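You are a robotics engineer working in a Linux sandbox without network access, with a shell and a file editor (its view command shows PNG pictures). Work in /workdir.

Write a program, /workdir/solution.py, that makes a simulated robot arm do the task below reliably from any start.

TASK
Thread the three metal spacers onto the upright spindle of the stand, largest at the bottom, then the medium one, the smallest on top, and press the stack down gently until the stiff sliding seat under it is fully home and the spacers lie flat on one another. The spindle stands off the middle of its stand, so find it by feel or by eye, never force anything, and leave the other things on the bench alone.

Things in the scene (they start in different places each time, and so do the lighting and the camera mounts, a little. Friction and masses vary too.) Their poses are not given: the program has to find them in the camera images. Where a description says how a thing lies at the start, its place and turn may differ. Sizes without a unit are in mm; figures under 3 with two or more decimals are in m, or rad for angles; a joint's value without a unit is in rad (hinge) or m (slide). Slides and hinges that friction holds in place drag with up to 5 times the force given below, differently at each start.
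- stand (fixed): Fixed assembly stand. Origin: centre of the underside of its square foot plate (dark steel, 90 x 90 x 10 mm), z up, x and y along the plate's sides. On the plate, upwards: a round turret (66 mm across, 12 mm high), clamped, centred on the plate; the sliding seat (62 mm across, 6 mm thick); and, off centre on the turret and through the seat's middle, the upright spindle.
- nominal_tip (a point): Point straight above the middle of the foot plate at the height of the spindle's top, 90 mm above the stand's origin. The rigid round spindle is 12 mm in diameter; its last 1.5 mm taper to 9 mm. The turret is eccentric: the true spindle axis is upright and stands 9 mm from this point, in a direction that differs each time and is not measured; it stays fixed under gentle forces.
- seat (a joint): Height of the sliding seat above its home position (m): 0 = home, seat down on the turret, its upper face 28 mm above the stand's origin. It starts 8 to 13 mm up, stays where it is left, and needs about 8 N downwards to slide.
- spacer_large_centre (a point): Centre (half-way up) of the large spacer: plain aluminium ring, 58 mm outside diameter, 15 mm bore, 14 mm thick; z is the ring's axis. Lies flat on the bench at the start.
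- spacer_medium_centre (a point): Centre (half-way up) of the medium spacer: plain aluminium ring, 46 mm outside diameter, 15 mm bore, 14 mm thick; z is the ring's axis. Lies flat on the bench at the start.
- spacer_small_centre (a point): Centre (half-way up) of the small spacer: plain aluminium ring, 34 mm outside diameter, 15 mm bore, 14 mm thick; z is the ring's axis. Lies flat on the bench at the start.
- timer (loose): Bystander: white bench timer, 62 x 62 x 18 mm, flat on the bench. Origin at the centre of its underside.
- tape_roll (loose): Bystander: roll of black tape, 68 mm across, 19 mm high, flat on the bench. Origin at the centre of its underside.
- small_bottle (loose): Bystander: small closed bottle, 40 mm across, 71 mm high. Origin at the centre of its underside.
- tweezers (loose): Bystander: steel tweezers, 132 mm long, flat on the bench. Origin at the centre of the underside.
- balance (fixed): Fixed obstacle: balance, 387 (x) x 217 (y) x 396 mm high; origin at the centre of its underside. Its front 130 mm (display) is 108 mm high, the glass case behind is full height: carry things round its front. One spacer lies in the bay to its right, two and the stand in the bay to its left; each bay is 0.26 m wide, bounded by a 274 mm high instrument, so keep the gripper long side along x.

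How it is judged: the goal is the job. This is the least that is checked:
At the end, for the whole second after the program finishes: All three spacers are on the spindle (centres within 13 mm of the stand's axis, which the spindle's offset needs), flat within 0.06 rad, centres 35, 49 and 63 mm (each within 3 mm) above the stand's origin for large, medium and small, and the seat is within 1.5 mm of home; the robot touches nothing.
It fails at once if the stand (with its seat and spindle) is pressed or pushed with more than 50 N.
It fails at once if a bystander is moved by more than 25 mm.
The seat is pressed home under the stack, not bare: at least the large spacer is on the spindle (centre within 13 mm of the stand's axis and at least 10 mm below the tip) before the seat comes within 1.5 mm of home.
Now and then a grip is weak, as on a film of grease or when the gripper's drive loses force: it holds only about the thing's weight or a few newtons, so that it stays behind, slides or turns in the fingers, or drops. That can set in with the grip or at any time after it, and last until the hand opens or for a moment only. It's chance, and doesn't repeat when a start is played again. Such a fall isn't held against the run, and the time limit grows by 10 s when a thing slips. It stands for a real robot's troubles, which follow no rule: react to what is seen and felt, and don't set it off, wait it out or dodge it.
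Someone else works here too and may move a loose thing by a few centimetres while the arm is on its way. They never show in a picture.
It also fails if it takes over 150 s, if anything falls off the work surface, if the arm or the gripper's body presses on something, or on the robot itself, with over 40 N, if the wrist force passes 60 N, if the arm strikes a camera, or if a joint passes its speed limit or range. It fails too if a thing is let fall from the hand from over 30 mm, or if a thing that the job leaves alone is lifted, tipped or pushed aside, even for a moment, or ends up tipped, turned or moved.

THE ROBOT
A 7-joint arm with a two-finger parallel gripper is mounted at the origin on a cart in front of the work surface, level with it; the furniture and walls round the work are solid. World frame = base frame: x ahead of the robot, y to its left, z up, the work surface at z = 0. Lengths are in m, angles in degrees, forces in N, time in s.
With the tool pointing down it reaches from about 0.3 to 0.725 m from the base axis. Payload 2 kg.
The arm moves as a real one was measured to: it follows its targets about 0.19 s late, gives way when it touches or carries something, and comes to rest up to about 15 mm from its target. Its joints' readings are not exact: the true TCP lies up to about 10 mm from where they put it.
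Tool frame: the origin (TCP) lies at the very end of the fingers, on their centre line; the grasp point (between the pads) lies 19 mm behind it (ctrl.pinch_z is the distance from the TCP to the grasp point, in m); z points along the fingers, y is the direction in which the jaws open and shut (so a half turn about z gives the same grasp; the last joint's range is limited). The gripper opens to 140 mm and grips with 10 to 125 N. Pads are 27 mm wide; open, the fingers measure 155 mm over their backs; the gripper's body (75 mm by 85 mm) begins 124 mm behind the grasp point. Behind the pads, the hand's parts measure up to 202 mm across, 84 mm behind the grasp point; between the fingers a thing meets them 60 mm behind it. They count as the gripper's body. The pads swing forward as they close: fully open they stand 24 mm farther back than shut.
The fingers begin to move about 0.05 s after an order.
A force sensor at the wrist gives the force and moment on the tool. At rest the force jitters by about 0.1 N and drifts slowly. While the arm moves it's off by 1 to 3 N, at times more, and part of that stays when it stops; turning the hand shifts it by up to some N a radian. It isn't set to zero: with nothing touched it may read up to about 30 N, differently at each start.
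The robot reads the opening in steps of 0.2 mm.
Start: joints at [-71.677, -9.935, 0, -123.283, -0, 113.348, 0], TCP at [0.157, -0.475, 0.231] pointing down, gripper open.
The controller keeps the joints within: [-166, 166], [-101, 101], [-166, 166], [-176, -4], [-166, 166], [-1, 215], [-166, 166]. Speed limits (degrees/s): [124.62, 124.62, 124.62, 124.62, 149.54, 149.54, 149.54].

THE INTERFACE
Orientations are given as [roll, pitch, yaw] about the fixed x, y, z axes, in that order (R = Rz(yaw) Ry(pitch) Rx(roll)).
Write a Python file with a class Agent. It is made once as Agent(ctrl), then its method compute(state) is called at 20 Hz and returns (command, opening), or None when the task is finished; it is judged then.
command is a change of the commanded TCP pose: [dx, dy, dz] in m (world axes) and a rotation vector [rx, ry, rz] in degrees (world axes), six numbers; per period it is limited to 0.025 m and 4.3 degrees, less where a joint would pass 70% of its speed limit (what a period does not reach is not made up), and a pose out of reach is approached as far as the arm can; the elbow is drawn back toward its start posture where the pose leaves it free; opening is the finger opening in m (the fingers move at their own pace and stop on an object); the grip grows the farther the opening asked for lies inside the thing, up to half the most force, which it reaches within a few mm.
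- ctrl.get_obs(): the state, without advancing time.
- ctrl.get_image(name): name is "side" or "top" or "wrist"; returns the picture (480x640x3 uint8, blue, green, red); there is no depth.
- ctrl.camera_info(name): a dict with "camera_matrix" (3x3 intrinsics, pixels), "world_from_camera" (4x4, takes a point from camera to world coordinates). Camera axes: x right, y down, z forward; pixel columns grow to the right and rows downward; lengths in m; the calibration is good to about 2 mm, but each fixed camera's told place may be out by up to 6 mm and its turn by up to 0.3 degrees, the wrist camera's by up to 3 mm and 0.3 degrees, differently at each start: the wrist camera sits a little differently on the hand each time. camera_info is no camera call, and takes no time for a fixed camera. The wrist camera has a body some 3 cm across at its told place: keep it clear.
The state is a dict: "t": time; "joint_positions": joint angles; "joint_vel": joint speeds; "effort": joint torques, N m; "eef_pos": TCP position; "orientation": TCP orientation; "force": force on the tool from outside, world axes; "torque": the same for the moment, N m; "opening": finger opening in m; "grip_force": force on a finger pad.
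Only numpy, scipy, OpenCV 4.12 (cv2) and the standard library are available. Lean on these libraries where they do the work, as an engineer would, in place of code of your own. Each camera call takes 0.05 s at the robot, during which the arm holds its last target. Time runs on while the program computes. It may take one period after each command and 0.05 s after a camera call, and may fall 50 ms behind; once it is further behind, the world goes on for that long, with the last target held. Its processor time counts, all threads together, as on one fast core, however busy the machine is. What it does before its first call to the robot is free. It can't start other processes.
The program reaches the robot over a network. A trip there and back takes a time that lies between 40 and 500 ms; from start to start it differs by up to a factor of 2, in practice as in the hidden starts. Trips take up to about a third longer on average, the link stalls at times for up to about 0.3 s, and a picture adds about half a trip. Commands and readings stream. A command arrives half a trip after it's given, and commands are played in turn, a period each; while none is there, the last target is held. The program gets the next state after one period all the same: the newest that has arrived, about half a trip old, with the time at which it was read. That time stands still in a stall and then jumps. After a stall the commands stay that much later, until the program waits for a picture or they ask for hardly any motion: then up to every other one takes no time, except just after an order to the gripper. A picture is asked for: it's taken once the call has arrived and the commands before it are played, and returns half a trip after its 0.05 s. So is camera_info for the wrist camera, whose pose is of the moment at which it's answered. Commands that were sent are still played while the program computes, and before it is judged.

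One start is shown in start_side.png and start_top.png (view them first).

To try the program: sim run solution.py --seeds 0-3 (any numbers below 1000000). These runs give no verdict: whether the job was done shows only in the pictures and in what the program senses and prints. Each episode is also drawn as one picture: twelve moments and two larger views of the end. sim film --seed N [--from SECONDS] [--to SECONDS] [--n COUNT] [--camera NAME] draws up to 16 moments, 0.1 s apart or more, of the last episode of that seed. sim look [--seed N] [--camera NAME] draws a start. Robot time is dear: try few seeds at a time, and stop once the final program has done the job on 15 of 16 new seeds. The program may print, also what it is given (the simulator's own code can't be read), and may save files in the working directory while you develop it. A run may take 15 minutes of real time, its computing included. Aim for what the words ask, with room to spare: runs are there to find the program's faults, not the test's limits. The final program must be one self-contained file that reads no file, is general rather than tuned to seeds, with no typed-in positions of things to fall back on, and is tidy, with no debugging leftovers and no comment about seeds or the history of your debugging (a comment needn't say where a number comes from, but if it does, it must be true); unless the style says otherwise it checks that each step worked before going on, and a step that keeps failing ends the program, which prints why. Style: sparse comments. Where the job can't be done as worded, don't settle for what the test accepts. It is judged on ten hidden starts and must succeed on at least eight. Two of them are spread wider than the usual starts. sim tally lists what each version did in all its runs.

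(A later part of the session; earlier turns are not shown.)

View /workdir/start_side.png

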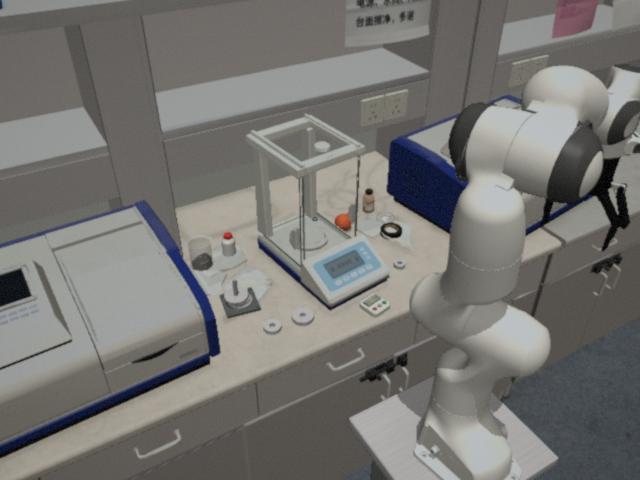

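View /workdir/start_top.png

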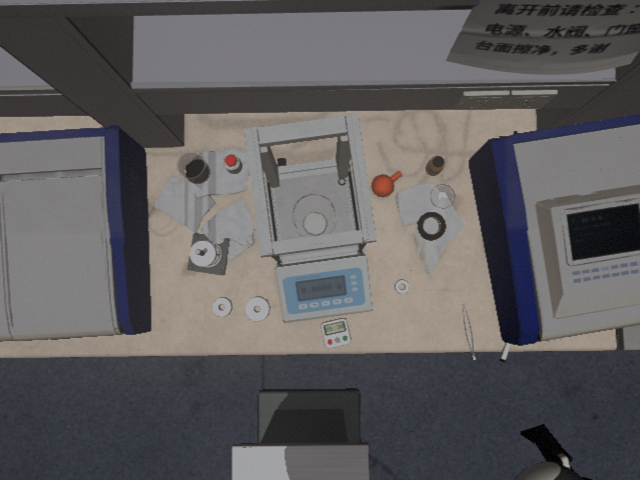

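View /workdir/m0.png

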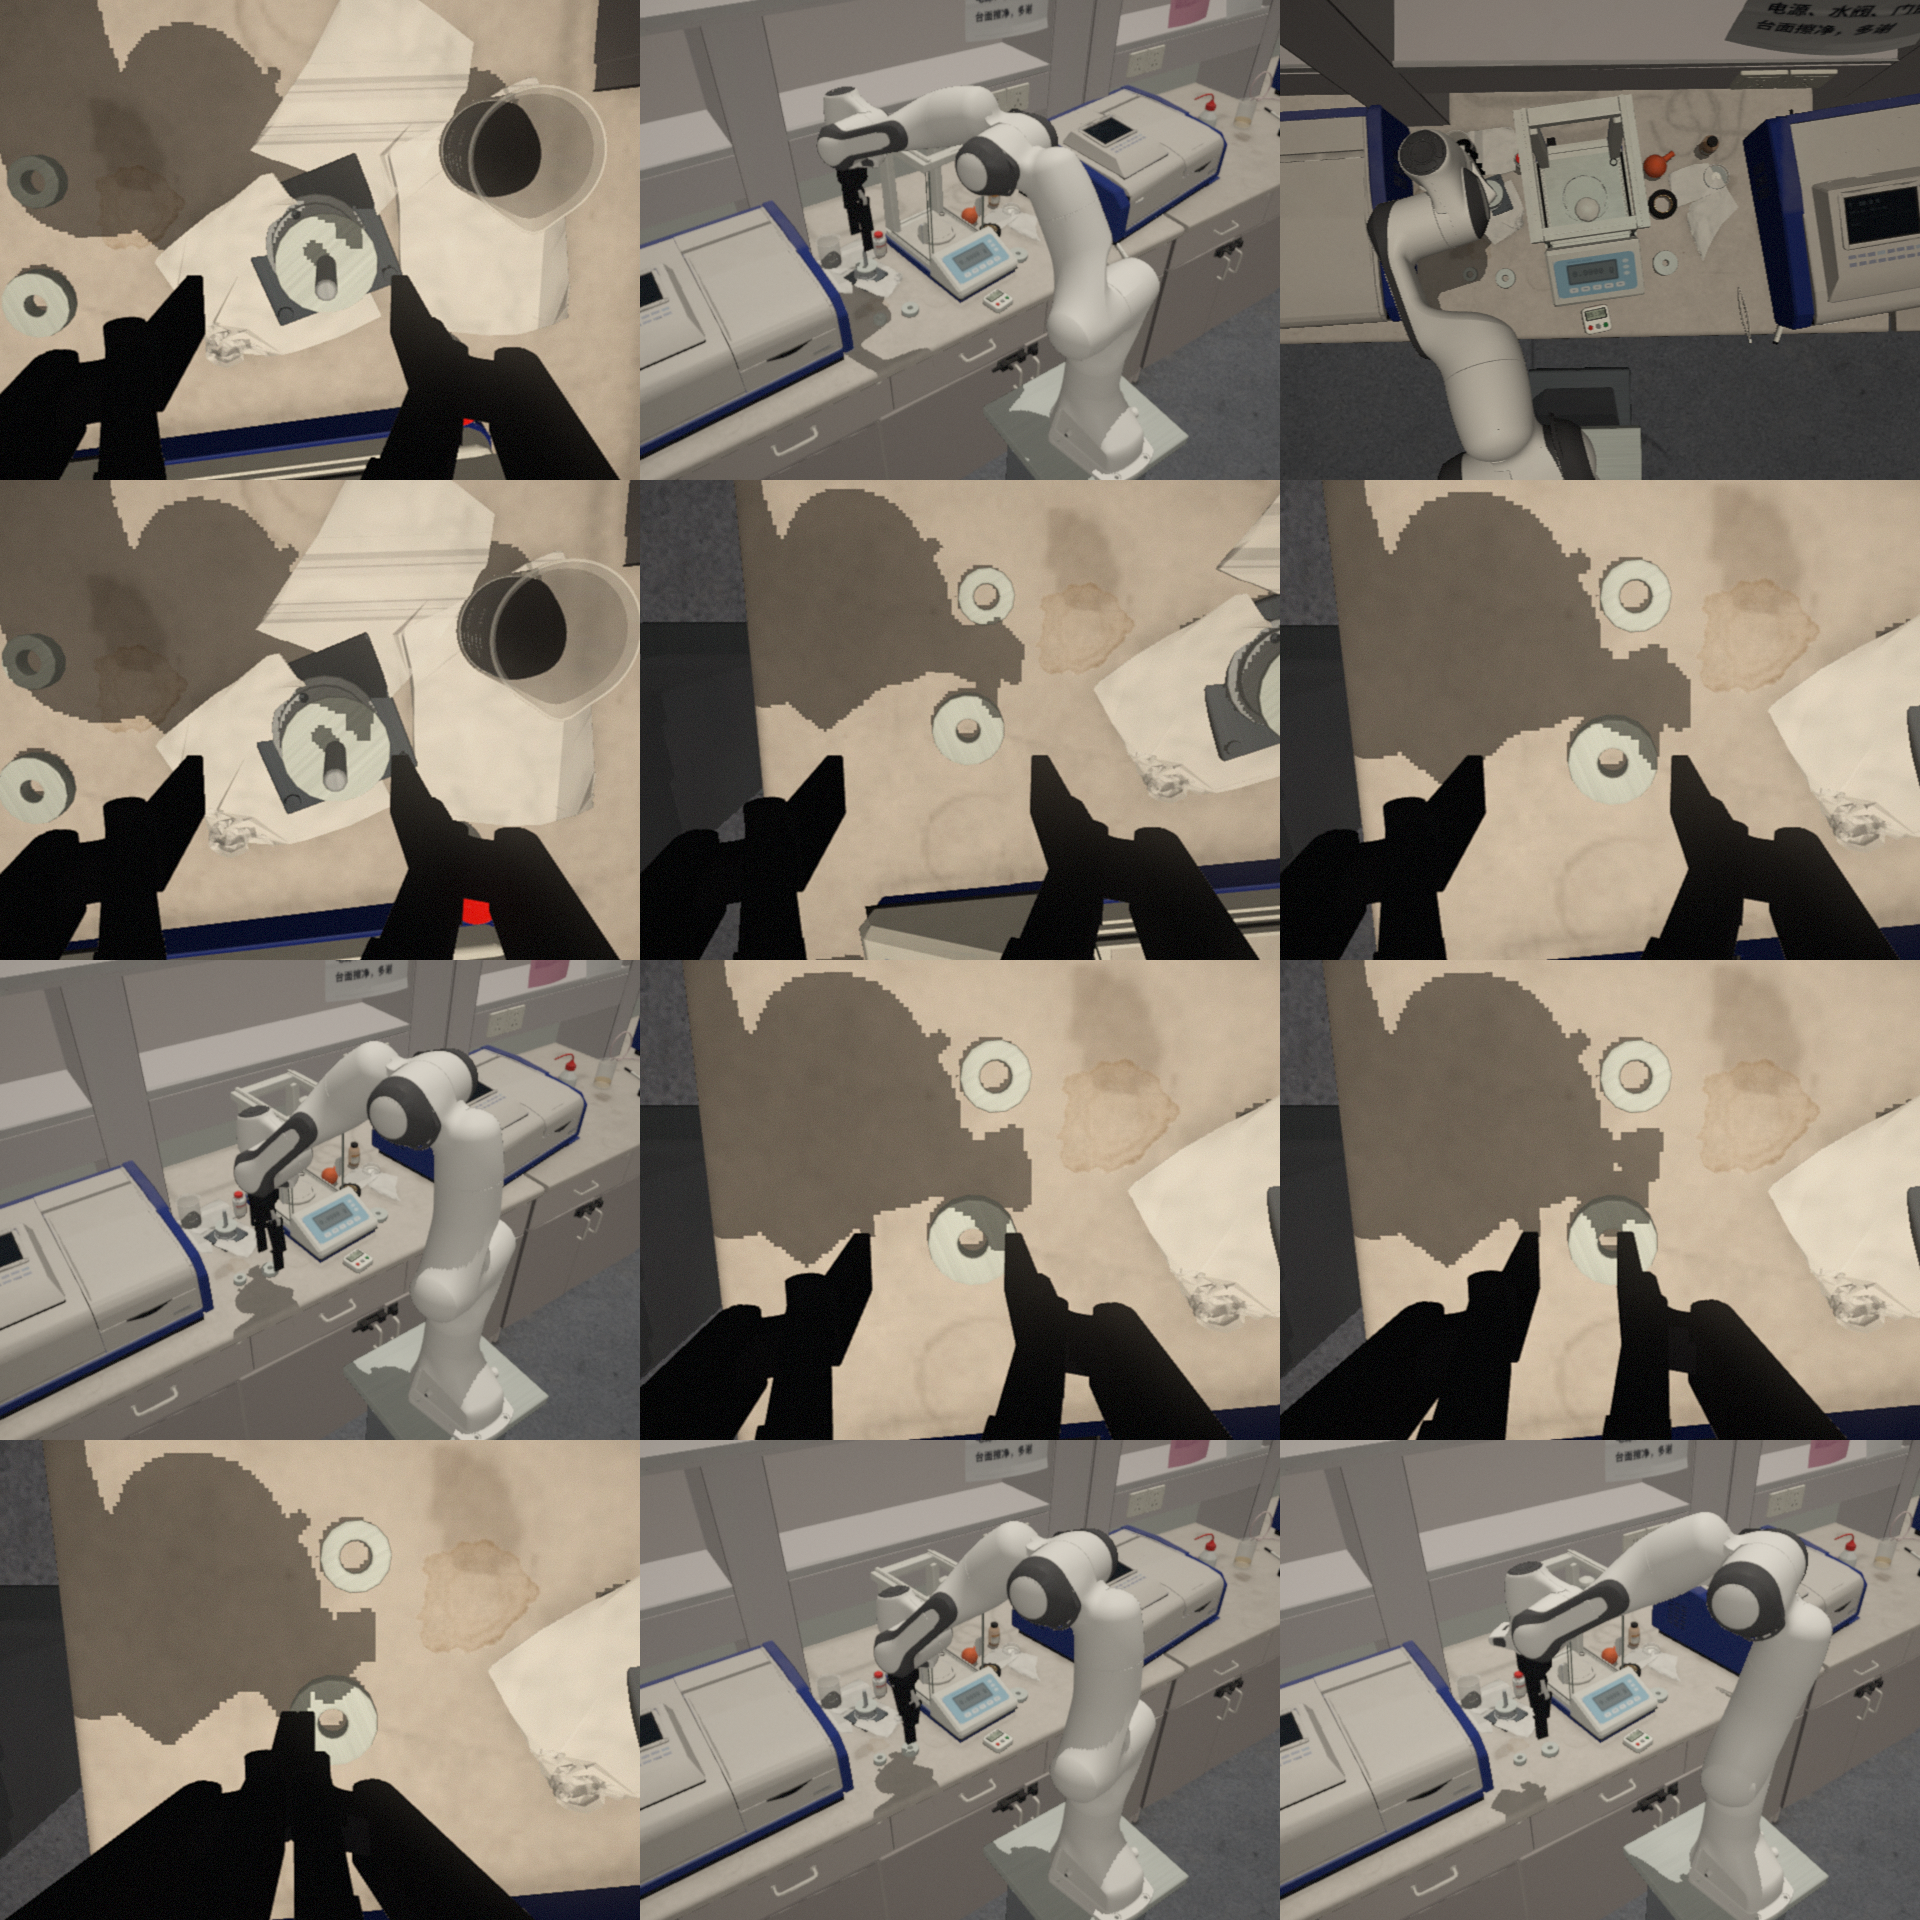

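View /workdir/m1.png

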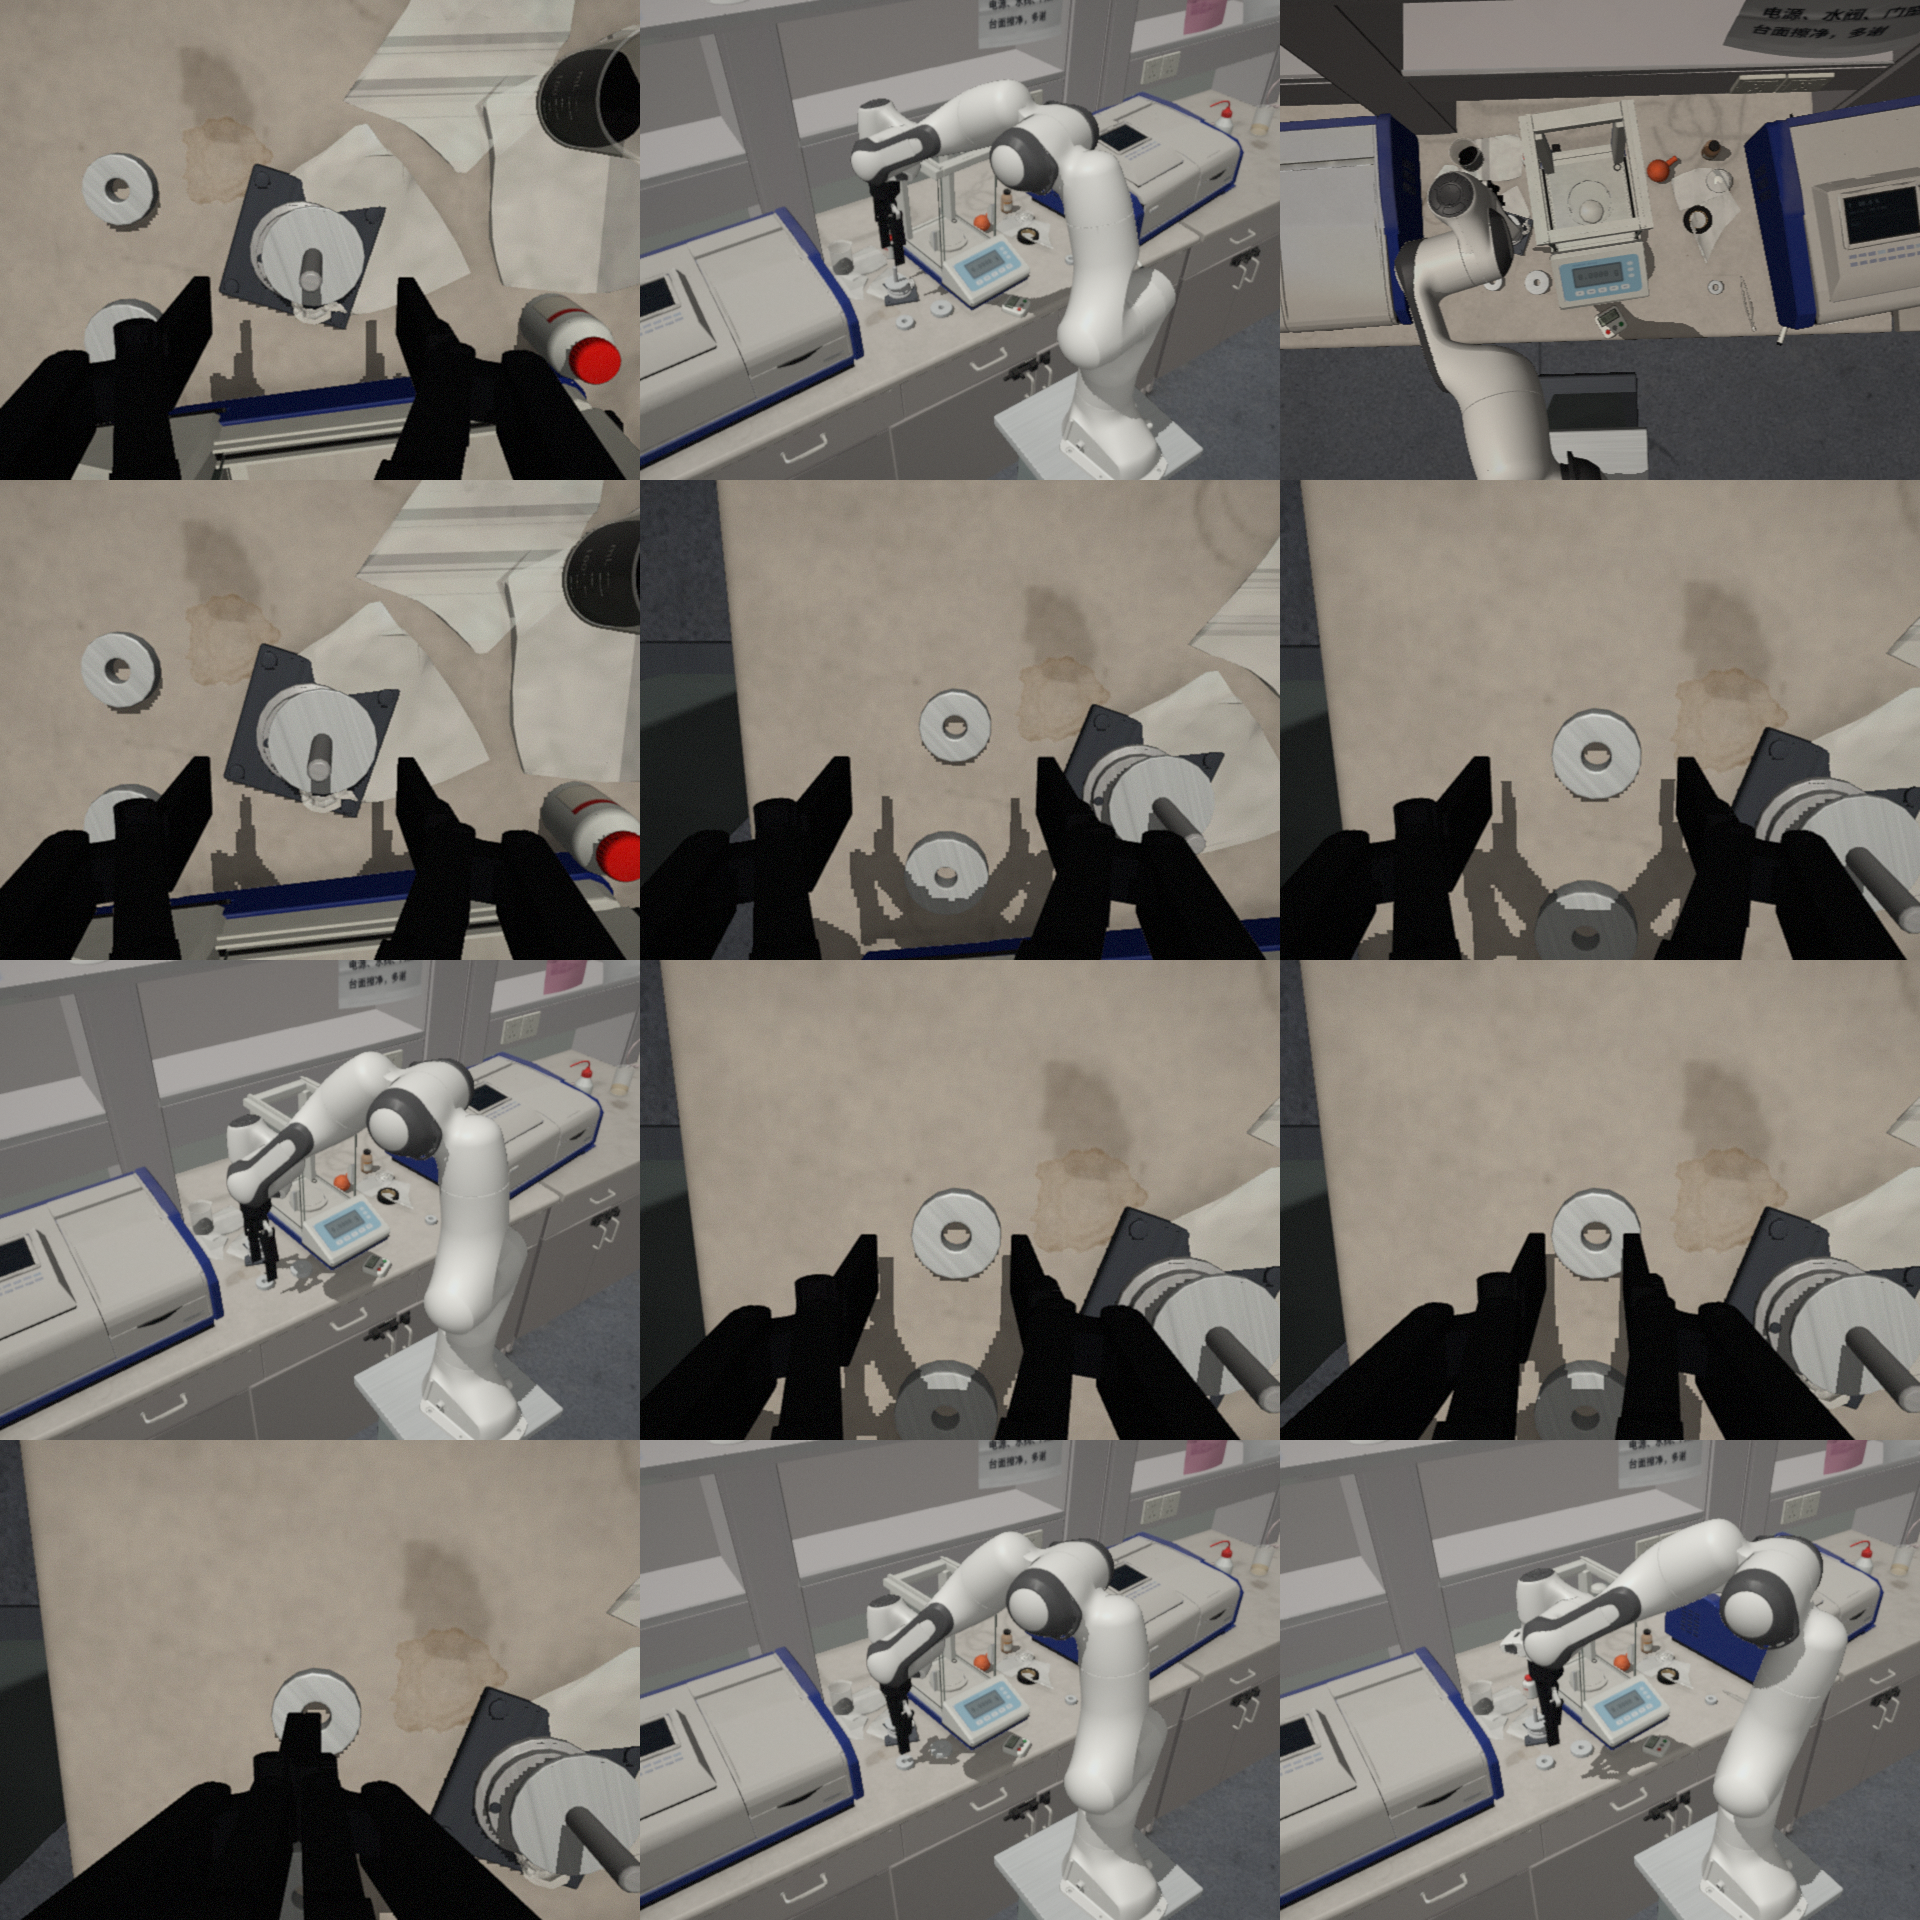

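```bash
cd /workdir; cat > kin.py <<'E'
import numpy as np
from scipy.spatial.transform import Rotation
DH=[(0,.333,0),(0,0,-90),(0,.316,90),(.0825,0,90),(-.0825,.384,-90),(0,0,90),(.088,0,90)]
def frames(q):
    T=np.eye(4);o=[]
    for (a,d,al),t in zip(DH,q):
        ca,sa,c,s=np.cos(np.radians(al)),np.sin(np.radians(al)),np.cos(t),np.sin(t)
        T=T@np.array([[c,-s,0,a],[s*ca,c*ca,-sa,-d*sa],[s*sa,c*sa,ca,d*ca],[0,0,0,1]]);o.append(T)
    return np.array(o)
def jac(q,p):
    F=frames(q);z=F[:,:3,2];return np.vstack([np.cross(z,p-F[:,:3,3]).T,z.T])
def plot(t,rows,fn,names=None,W=1800,H=170):
    import cv2
    im=np.full((H*len(rows),W,3),255,np.uint8);t=np.array(t)
    X=60+(t-t[0])/(t[-1]-t[0])*(W-70)
    for k,r in enumerate(rows):
        r=np.array(r,float).reshape(len(t),-1);lo,hi=np.nanmin(r),np.nanmax(r)+1e-9
        Y=lambda v:k*H+H-10-(v-lo)/(hi-lo)*(H-20)
        for v in np.linspace(lo,hi,5): cv2.line(im,(60,int(Y(v))),(W,int(Y(v))),(225,)*3);cv2.putText(im,'%.2f'%v,(0,int(Y(v))+4),0,.4,(0,0,0))
        if lo<0<hi: cv2.line(im,(60,int(Y(0))),(W,int(Y(0))),(120,)*3)
        for s in np.arange(np.ceil(t[0]),t[-1],max(1,int((t[-1]-t[0])/25))):
            x=int(np.interp(s,t,X));cv2.line(im,(x,k*H),(x,k*H+H),(235,)*3);cv2.putText(im,'%d'%s,(x,k*H+H),0,.35,(0,0,0))
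        for c,col in zip(r.T,[(0,0,220),(0,150,0),(220,0,0),(0,0,0)]): cv2.polylines(im,[np.int32(np.c_[X,Y(c)])],False,col,1,cv2.LINE_AA)
        if names: cv2.putText(im,names[k],(70,k*H+22),0,.5,(0,0,0))
    cv2.imwrite(fn,im)
E
cat > t3.py <<'E'
from kin import *
import pickle
np.set_printoptions(precision=4,suppress=True,linewidth=200)
log,pics=pickle.load(open('d/p2_635.pkl','rb'))
st=log[0][0];F=frames(np.radians(st['joint_positions']))[-1]
print(F[:3,:3].T@(st['eef_pos']-F[:3,3]),F[:3,:3].T@Rotation.from_euler('xyz',st['orientation'],degrees=True).as_matrix())
L=(F[:3,:3].T@(st['eef_pos']-F[:3,3]))[2]
q0=np.radians([-71.677, -9.935, 0, -123.283, -0, 113.348, 0]);q=q0.copy();Q=[]
F=frames(q0)[-1];off=F[:3,3]+L*F[:3,2]-st['eef_pos'];print(off)
for st,p,yaw,op in log:
    for it in range(2):
        F=frames(q)[-1];x=F[:3,3]+L*F[:3,2];J=jac(q,x);P=np.linalg.pinv(J)
        e=np.r_[p+off-x,(Rotation.from_euler('xyz',[180,0,yaw],degrees=True)*Rotation.from_matrix(F[:3,:3]).inv()).as_rotvec()]
        q=q+P@e+(it==0)*.02*(np.eye(7)-P@J)@(q0-q)
    Q.append(q)
Q=np.degrees(Q);M=np.array([l[0]['joint_positions'] for l in log]);t=np.array([l[0]['t'] for l in log])
s=(t>8)&(t<36)
plot(t[s],[np.c_[Q[s,j],M[s,j]] if j%2 else M[s,j] for j in range(7)]+[np.array([l[0]['effort'][j] for l in log])[s] for j in (1,3,5)],'m0.png',H=140)
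E
python3 t3.py
```

View /workdir/m0.png

```text
[ 0.     -0.      0.3509] [[ 1. -0. -0.]
 [ 0.  1. -0.]
 [-0.  0.  1.]]
[ 0.     -0.      0.0008]
```

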